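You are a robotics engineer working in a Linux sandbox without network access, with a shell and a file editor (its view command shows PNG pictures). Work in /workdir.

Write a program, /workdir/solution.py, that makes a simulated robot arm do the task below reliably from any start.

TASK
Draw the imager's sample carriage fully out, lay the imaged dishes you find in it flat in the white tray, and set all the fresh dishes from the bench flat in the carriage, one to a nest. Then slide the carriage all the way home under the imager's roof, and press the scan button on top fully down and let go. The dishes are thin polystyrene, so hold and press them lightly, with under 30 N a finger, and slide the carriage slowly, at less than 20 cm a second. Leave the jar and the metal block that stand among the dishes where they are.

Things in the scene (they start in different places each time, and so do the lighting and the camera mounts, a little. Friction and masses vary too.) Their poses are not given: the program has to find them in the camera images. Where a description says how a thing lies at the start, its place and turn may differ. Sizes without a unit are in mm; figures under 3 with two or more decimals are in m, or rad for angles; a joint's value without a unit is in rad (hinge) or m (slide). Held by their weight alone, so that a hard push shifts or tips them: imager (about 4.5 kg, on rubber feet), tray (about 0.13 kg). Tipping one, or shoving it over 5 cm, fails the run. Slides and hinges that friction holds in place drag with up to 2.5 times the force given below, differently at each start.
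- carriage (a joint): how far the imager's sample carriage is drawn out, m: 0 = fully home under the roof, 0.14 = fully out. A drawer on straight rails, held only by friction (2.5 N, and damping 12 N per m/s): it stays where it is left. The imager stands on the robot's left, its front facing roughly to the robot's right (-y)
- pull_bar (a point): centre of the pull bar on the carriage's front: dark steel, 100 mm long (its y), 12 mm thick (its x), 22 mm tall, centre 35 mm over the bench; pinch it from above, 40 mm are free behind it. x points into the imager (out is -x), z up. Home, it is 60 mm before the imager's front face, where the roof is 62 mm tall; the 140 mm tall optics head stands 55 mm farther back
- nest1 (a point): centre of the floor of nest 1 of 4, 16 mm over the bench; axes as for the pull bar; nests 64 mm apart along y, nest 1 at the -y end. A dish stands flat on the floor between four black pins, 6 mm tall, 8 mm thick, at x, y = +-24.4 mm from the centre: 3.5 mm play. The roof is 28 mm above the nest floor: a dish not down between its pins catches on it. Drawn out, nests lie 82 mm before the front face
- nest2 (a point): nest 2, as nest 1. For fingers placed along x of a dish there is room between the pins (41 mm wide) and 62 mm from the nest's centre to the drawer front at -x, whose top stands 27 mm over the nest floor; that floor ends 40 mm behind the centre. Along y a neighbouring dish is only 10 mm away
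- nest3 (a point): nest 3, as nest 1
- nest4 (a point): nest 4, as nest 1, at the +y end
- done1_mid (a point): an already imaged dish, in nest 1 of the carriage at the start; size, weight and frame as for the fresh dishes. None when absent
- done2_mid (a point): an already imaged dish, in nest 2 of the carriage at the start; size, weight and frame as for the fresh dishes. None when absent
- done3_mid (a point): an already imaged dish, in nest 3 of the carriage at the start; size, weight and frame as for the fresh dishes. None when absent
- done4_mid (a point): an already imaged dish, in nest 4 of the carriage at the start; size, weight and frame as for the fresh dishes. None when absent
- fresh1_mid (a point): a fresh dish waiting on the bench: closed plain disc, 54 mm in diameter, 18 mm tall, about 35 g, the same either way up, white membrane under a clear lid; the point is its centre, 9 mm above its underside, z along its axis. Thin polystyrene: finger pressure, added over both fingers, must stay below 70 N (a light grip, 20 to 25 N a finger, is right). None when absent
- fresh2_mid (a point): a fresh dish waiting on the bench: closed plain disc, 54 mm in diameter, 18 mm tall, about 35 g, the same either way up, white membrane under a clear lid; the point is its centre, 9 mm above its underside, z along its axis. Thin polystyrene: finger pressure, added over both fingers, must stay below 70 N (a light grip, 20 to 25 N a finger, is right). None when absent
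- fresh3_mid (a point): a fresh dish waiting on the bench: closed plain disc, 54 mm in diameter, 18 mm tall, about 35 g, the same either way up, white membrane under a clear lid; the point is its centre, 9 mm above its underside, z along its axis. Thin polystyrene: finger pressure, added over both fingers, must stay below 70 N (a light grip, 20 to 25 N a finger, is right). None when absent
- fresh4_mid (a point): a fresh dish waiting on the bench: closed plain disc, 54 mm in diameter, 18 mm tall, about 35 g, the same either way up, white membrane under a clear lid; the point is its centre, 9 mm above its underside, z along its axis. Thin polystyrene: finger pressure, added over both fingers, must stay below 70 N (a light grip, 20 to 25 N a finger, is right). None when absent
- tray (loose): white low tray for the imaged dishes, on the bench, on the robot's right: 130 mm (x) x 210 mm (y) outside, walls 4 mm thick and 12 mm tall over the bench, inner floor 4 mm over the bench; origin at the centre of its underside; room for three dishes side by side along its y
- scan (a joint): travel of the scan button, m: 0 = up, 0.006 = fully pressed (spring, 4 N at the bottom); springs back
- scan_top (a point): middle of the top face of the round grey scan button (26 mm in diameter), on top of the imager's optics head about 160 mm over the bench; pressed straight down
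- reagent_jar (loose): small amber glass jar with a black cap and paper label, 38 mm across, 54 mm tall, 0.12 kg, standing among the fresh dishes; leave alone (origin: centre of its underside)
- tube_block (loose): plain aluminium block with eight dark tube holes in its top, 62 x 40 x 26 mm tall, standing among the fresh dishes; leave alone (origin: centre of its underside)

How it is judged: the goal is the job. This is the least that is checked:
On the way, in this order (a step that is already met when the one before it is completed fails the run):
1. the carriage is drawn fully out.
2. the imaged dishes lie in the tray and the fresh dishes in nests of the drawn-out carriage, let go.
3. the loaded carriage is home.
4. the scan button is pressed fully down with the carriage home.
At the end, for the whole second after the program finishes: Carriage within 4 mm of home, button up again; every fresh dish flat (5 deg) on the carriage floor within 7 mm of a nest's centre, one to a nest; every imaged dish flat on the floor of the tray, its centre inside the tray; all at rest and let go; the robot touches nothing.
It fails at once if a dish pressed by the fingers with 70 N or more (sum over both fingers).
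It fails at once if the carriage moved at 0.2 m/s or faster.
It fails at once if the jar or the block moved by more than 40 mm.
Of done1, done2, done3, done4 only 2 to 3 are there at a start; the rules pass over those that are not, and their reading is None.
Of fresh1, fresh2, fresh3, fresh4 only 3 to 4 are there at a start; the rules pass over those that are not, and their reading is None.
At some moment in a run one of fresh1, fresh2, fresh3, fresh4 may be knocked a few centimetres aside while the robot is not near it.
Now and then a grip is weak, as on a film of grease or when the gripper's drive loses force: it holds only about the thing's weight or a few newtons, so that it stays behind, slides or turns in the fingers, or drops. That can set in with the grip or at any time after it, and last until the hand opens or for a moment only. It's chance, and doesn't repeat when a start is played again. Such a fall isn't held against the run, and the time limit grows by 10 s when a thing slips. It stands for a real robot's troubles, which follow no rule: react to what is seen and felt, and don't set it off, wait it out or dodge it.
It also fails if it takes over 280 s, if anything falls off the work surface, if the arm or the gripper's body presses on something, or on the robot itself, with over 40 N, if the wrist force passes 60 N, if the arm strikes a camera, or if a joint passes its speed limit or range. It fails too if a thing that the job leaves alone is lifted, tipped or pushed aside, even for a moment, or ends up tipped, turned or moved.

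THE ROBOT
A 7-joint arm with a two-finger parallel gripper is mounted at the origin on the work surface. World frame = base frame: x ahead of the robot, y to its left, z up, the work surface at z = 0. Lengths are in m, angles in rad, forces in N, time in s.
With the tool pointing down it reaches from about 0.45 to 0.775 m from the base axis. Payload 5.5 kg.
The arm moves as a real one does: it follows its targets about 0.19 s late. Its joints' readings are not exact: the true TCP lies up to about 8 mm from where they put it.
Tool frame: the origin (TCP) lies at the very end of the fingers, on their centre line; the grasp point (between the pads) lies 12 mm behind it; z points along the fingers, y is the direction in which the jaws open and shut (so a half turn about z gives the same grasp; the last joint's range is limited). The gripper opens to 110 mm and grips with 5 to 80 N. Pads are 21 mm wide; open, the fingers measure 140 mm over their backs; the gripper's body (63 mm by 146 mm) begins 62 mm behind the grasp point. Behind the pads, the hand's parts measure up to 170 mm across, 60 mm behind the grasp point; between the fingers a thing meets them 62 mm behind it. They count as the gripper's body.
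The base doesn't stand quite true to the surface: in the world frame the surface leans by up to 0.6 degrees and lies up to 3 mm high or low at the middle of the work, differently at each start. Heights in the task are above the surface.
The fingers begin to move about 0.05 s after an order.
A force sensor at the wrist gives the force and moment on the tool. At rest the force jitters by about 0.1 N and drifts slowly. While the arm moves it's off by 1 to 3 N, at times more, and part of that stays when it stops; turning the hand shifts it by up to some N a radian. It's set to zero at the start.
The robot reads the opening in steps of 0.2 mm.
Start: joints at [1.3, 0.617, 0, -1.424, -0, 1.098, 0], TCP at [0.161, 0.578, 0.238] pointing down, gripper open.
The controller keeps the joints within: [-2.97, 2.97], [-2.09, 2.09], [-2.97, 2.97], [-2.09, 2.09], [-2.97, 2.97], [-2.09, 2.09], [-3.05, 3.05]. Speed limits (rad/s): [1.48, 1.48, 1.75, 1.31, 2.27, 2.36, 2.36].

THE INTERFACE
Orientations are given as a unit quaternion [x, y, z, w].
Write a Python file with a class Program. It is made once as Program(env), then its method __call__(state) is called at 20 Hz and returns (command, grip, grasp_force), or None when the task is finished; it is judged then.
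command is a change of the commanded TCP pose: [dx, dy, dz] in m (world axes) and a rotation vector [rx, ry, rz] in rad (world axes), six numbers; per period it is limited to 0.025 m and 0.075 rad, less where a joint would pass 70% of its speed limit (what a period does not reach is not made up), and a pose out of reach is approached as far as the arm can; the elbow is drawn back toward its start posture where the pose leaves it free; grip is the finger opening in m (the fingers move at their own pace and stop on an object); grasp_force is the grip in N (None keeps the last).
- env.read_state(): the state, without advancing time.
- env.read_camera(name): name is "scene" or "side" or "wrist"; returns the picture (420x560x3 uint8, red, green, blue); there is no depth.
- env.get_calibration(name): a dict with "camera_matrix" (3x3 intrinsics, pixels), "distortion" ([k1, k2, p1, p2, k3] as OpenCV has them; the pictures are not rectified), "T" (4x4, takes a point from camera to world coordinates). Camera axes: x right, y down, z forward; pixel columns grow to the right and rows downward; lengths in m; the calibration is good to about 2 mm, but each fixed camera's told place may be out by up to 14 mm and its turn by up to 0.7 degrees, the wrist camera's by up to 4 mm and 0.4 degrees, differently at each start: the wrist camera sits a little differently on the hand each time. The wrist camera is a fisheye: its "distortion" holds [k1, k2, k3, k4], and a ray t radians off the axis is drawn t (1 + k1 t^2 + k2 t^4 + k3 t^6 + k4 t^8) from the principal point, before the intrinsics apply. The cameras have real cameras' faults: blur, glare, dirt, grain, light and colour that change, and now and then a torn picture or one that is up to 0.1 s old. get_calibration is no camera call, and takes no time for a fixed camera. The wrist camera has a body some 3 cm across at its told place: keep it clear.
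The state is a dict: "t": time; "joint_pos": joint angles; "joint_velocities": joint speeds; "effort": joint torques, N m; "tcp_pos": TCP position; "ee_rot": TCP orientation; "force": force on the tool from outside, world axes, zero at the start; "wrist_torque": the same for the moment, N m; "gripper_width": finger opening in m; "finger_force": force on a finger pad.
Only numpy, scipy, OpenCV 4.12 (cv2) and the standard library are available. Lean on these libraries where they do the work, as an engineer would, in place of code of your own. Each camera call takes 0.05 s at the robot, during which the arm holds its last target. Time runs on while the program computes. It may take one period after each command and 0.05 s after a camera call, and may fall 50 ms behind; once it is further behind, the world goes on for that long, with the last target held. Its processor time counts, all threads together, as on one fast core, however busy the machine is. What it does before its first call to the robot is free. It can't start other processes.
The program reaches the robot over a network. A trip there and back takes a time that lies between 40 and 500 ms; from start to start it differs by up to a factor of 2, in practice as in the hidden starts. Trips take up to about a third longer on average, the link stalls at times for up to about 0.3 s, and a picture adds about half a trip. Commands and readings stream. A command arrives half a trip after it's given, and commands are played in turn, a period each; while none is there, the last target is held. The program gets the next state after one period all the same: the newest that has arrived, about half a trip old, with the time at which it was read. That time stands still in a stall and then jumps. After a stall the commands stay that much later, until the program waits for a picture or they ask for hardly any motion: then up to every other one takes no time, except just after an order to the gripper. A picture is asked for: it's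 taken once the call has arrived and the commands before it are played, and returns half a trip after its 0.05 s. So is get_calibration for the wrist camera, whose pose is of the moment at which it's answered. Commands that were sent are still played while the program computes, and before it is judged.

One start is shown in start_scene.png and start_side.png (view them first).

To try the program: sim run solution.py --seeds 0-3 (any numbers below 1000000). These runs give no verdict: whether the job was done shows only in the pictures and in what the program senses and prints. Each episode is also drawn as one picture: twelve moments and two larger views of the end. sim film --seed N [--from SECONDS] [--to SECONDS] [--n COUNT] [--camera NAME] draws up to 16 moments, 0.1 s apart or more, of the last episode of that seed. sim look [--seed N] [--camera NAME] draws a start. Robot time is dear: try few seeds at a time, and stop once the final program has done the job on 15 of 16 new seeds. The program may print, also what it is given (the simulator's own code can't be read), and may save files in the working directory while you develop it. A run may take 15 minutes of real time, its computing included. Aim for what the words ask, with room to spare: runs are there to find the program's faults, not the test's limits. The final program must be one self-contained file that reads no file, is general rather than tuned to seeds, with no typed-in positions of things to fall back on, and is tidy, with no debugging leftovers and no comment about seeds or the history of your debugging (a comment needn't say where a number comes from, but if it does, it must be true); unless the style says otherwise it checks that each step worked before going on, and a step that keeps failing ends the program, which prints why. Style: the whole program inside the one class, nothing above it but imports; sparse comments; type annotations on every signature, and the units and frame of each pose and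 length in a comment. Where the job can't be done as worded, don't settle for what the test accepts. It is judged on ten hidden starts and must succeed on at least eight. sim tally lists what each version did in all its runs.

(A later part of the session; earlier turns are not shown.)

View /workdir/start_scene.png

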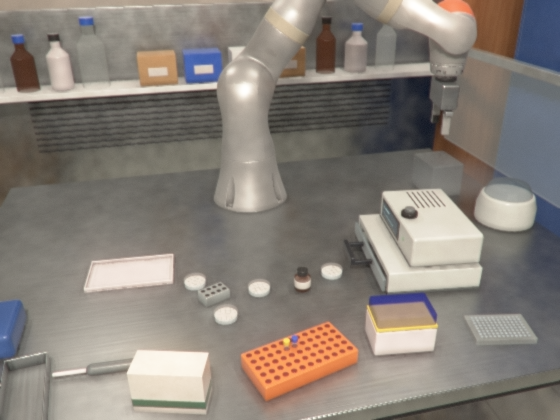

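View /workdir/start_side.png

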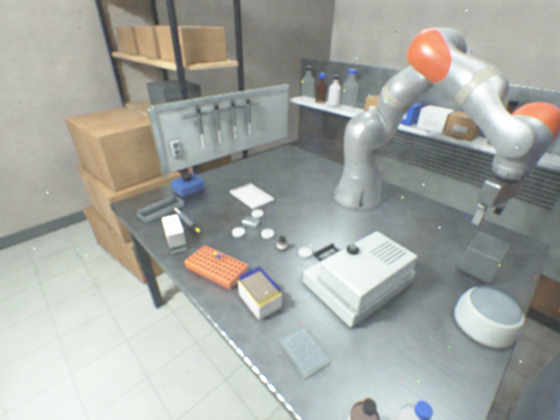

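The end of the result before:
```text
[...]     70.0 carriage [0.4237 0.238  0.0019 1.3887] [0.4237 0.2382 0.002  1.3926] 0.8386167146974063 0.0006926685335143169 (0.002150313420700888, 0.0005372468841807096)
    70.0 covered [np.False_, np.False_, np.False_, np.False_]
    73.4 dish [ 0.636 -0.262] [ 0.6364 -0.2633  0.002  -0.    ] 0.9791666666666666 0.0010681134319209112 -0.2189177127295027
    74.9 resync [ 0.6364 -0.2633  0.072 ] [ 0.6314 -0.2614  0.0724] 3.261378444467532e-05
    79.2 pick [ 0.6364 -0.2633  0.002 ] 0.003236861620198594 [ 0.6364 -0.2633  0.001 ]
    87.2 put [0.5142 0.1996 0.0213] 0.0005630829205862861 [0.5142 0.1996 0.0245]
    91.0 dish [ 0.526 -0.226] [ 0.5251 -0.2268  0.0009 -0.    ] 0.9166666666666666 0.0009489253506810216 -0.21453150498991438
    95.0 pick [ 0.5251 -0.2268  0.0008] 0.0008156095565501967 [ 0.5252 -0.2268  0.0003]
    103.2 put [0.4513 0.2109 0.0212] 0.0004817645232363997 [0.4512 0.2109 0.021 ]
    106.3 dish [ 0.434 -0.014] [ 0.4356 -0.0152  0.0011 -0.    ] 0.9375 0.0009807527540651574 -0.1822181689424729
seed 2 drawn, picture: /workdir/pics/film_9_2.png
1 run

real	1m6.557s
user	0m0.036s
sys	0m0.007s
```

View /workdir/pics/film_9_2.png

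```bash
cd /workdir; sim film --seed 2 --from 105 --to 109.5 --n 6; ls dev/data
```

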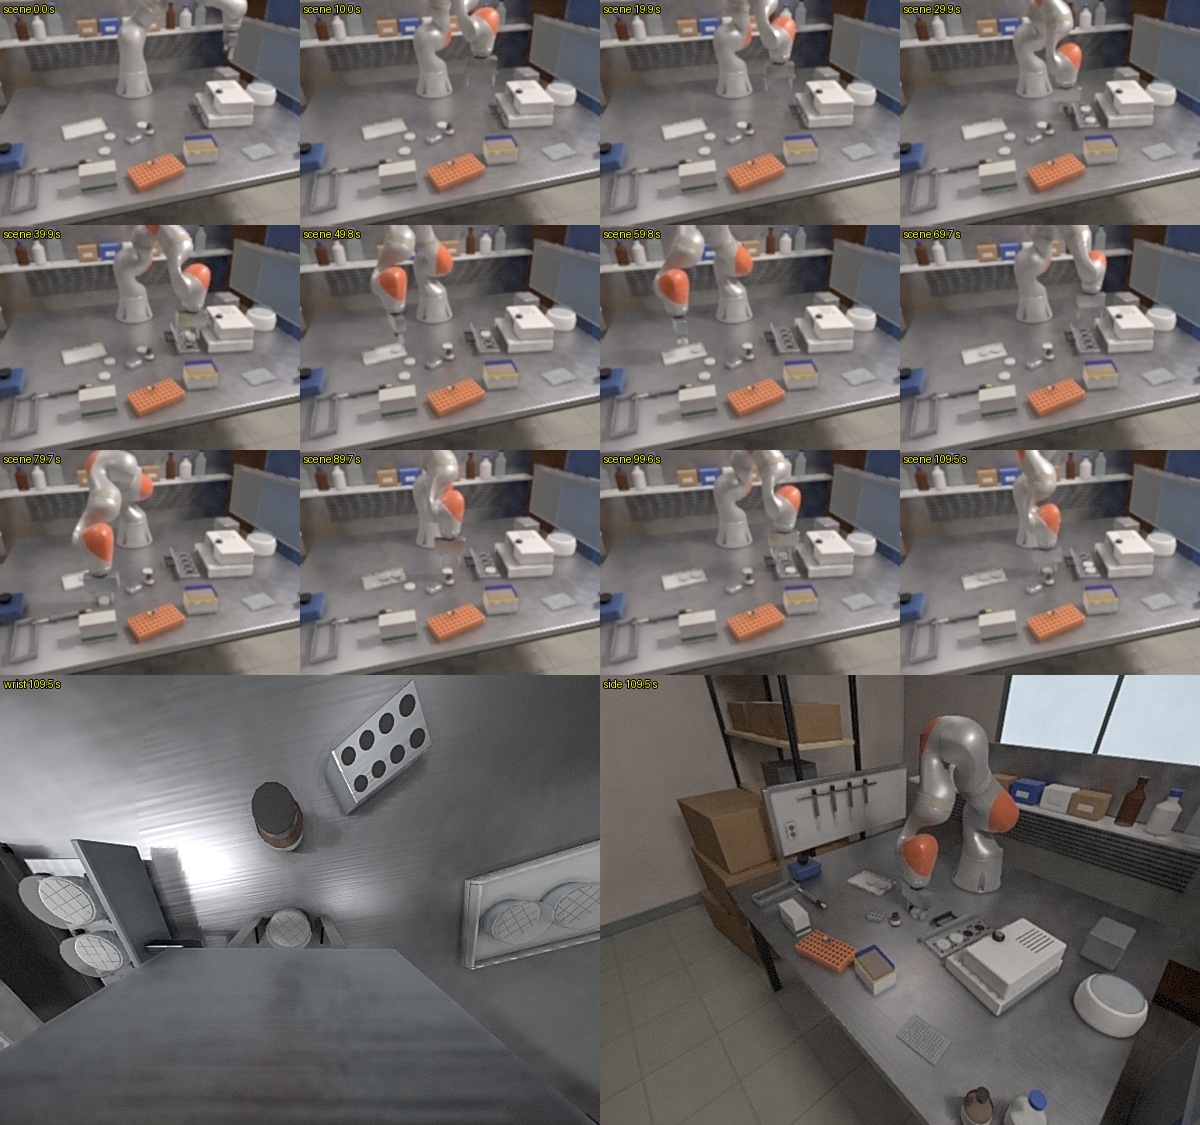

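```text
picture: /workdir/pics/part_0_2.png
e1_0.pkl
e2_1.pkl
e2_2.pkl
e2_3.pkl
e2_4.pkl
e2_5.pkl
e2_6.pkl
e3_0.pkl
```

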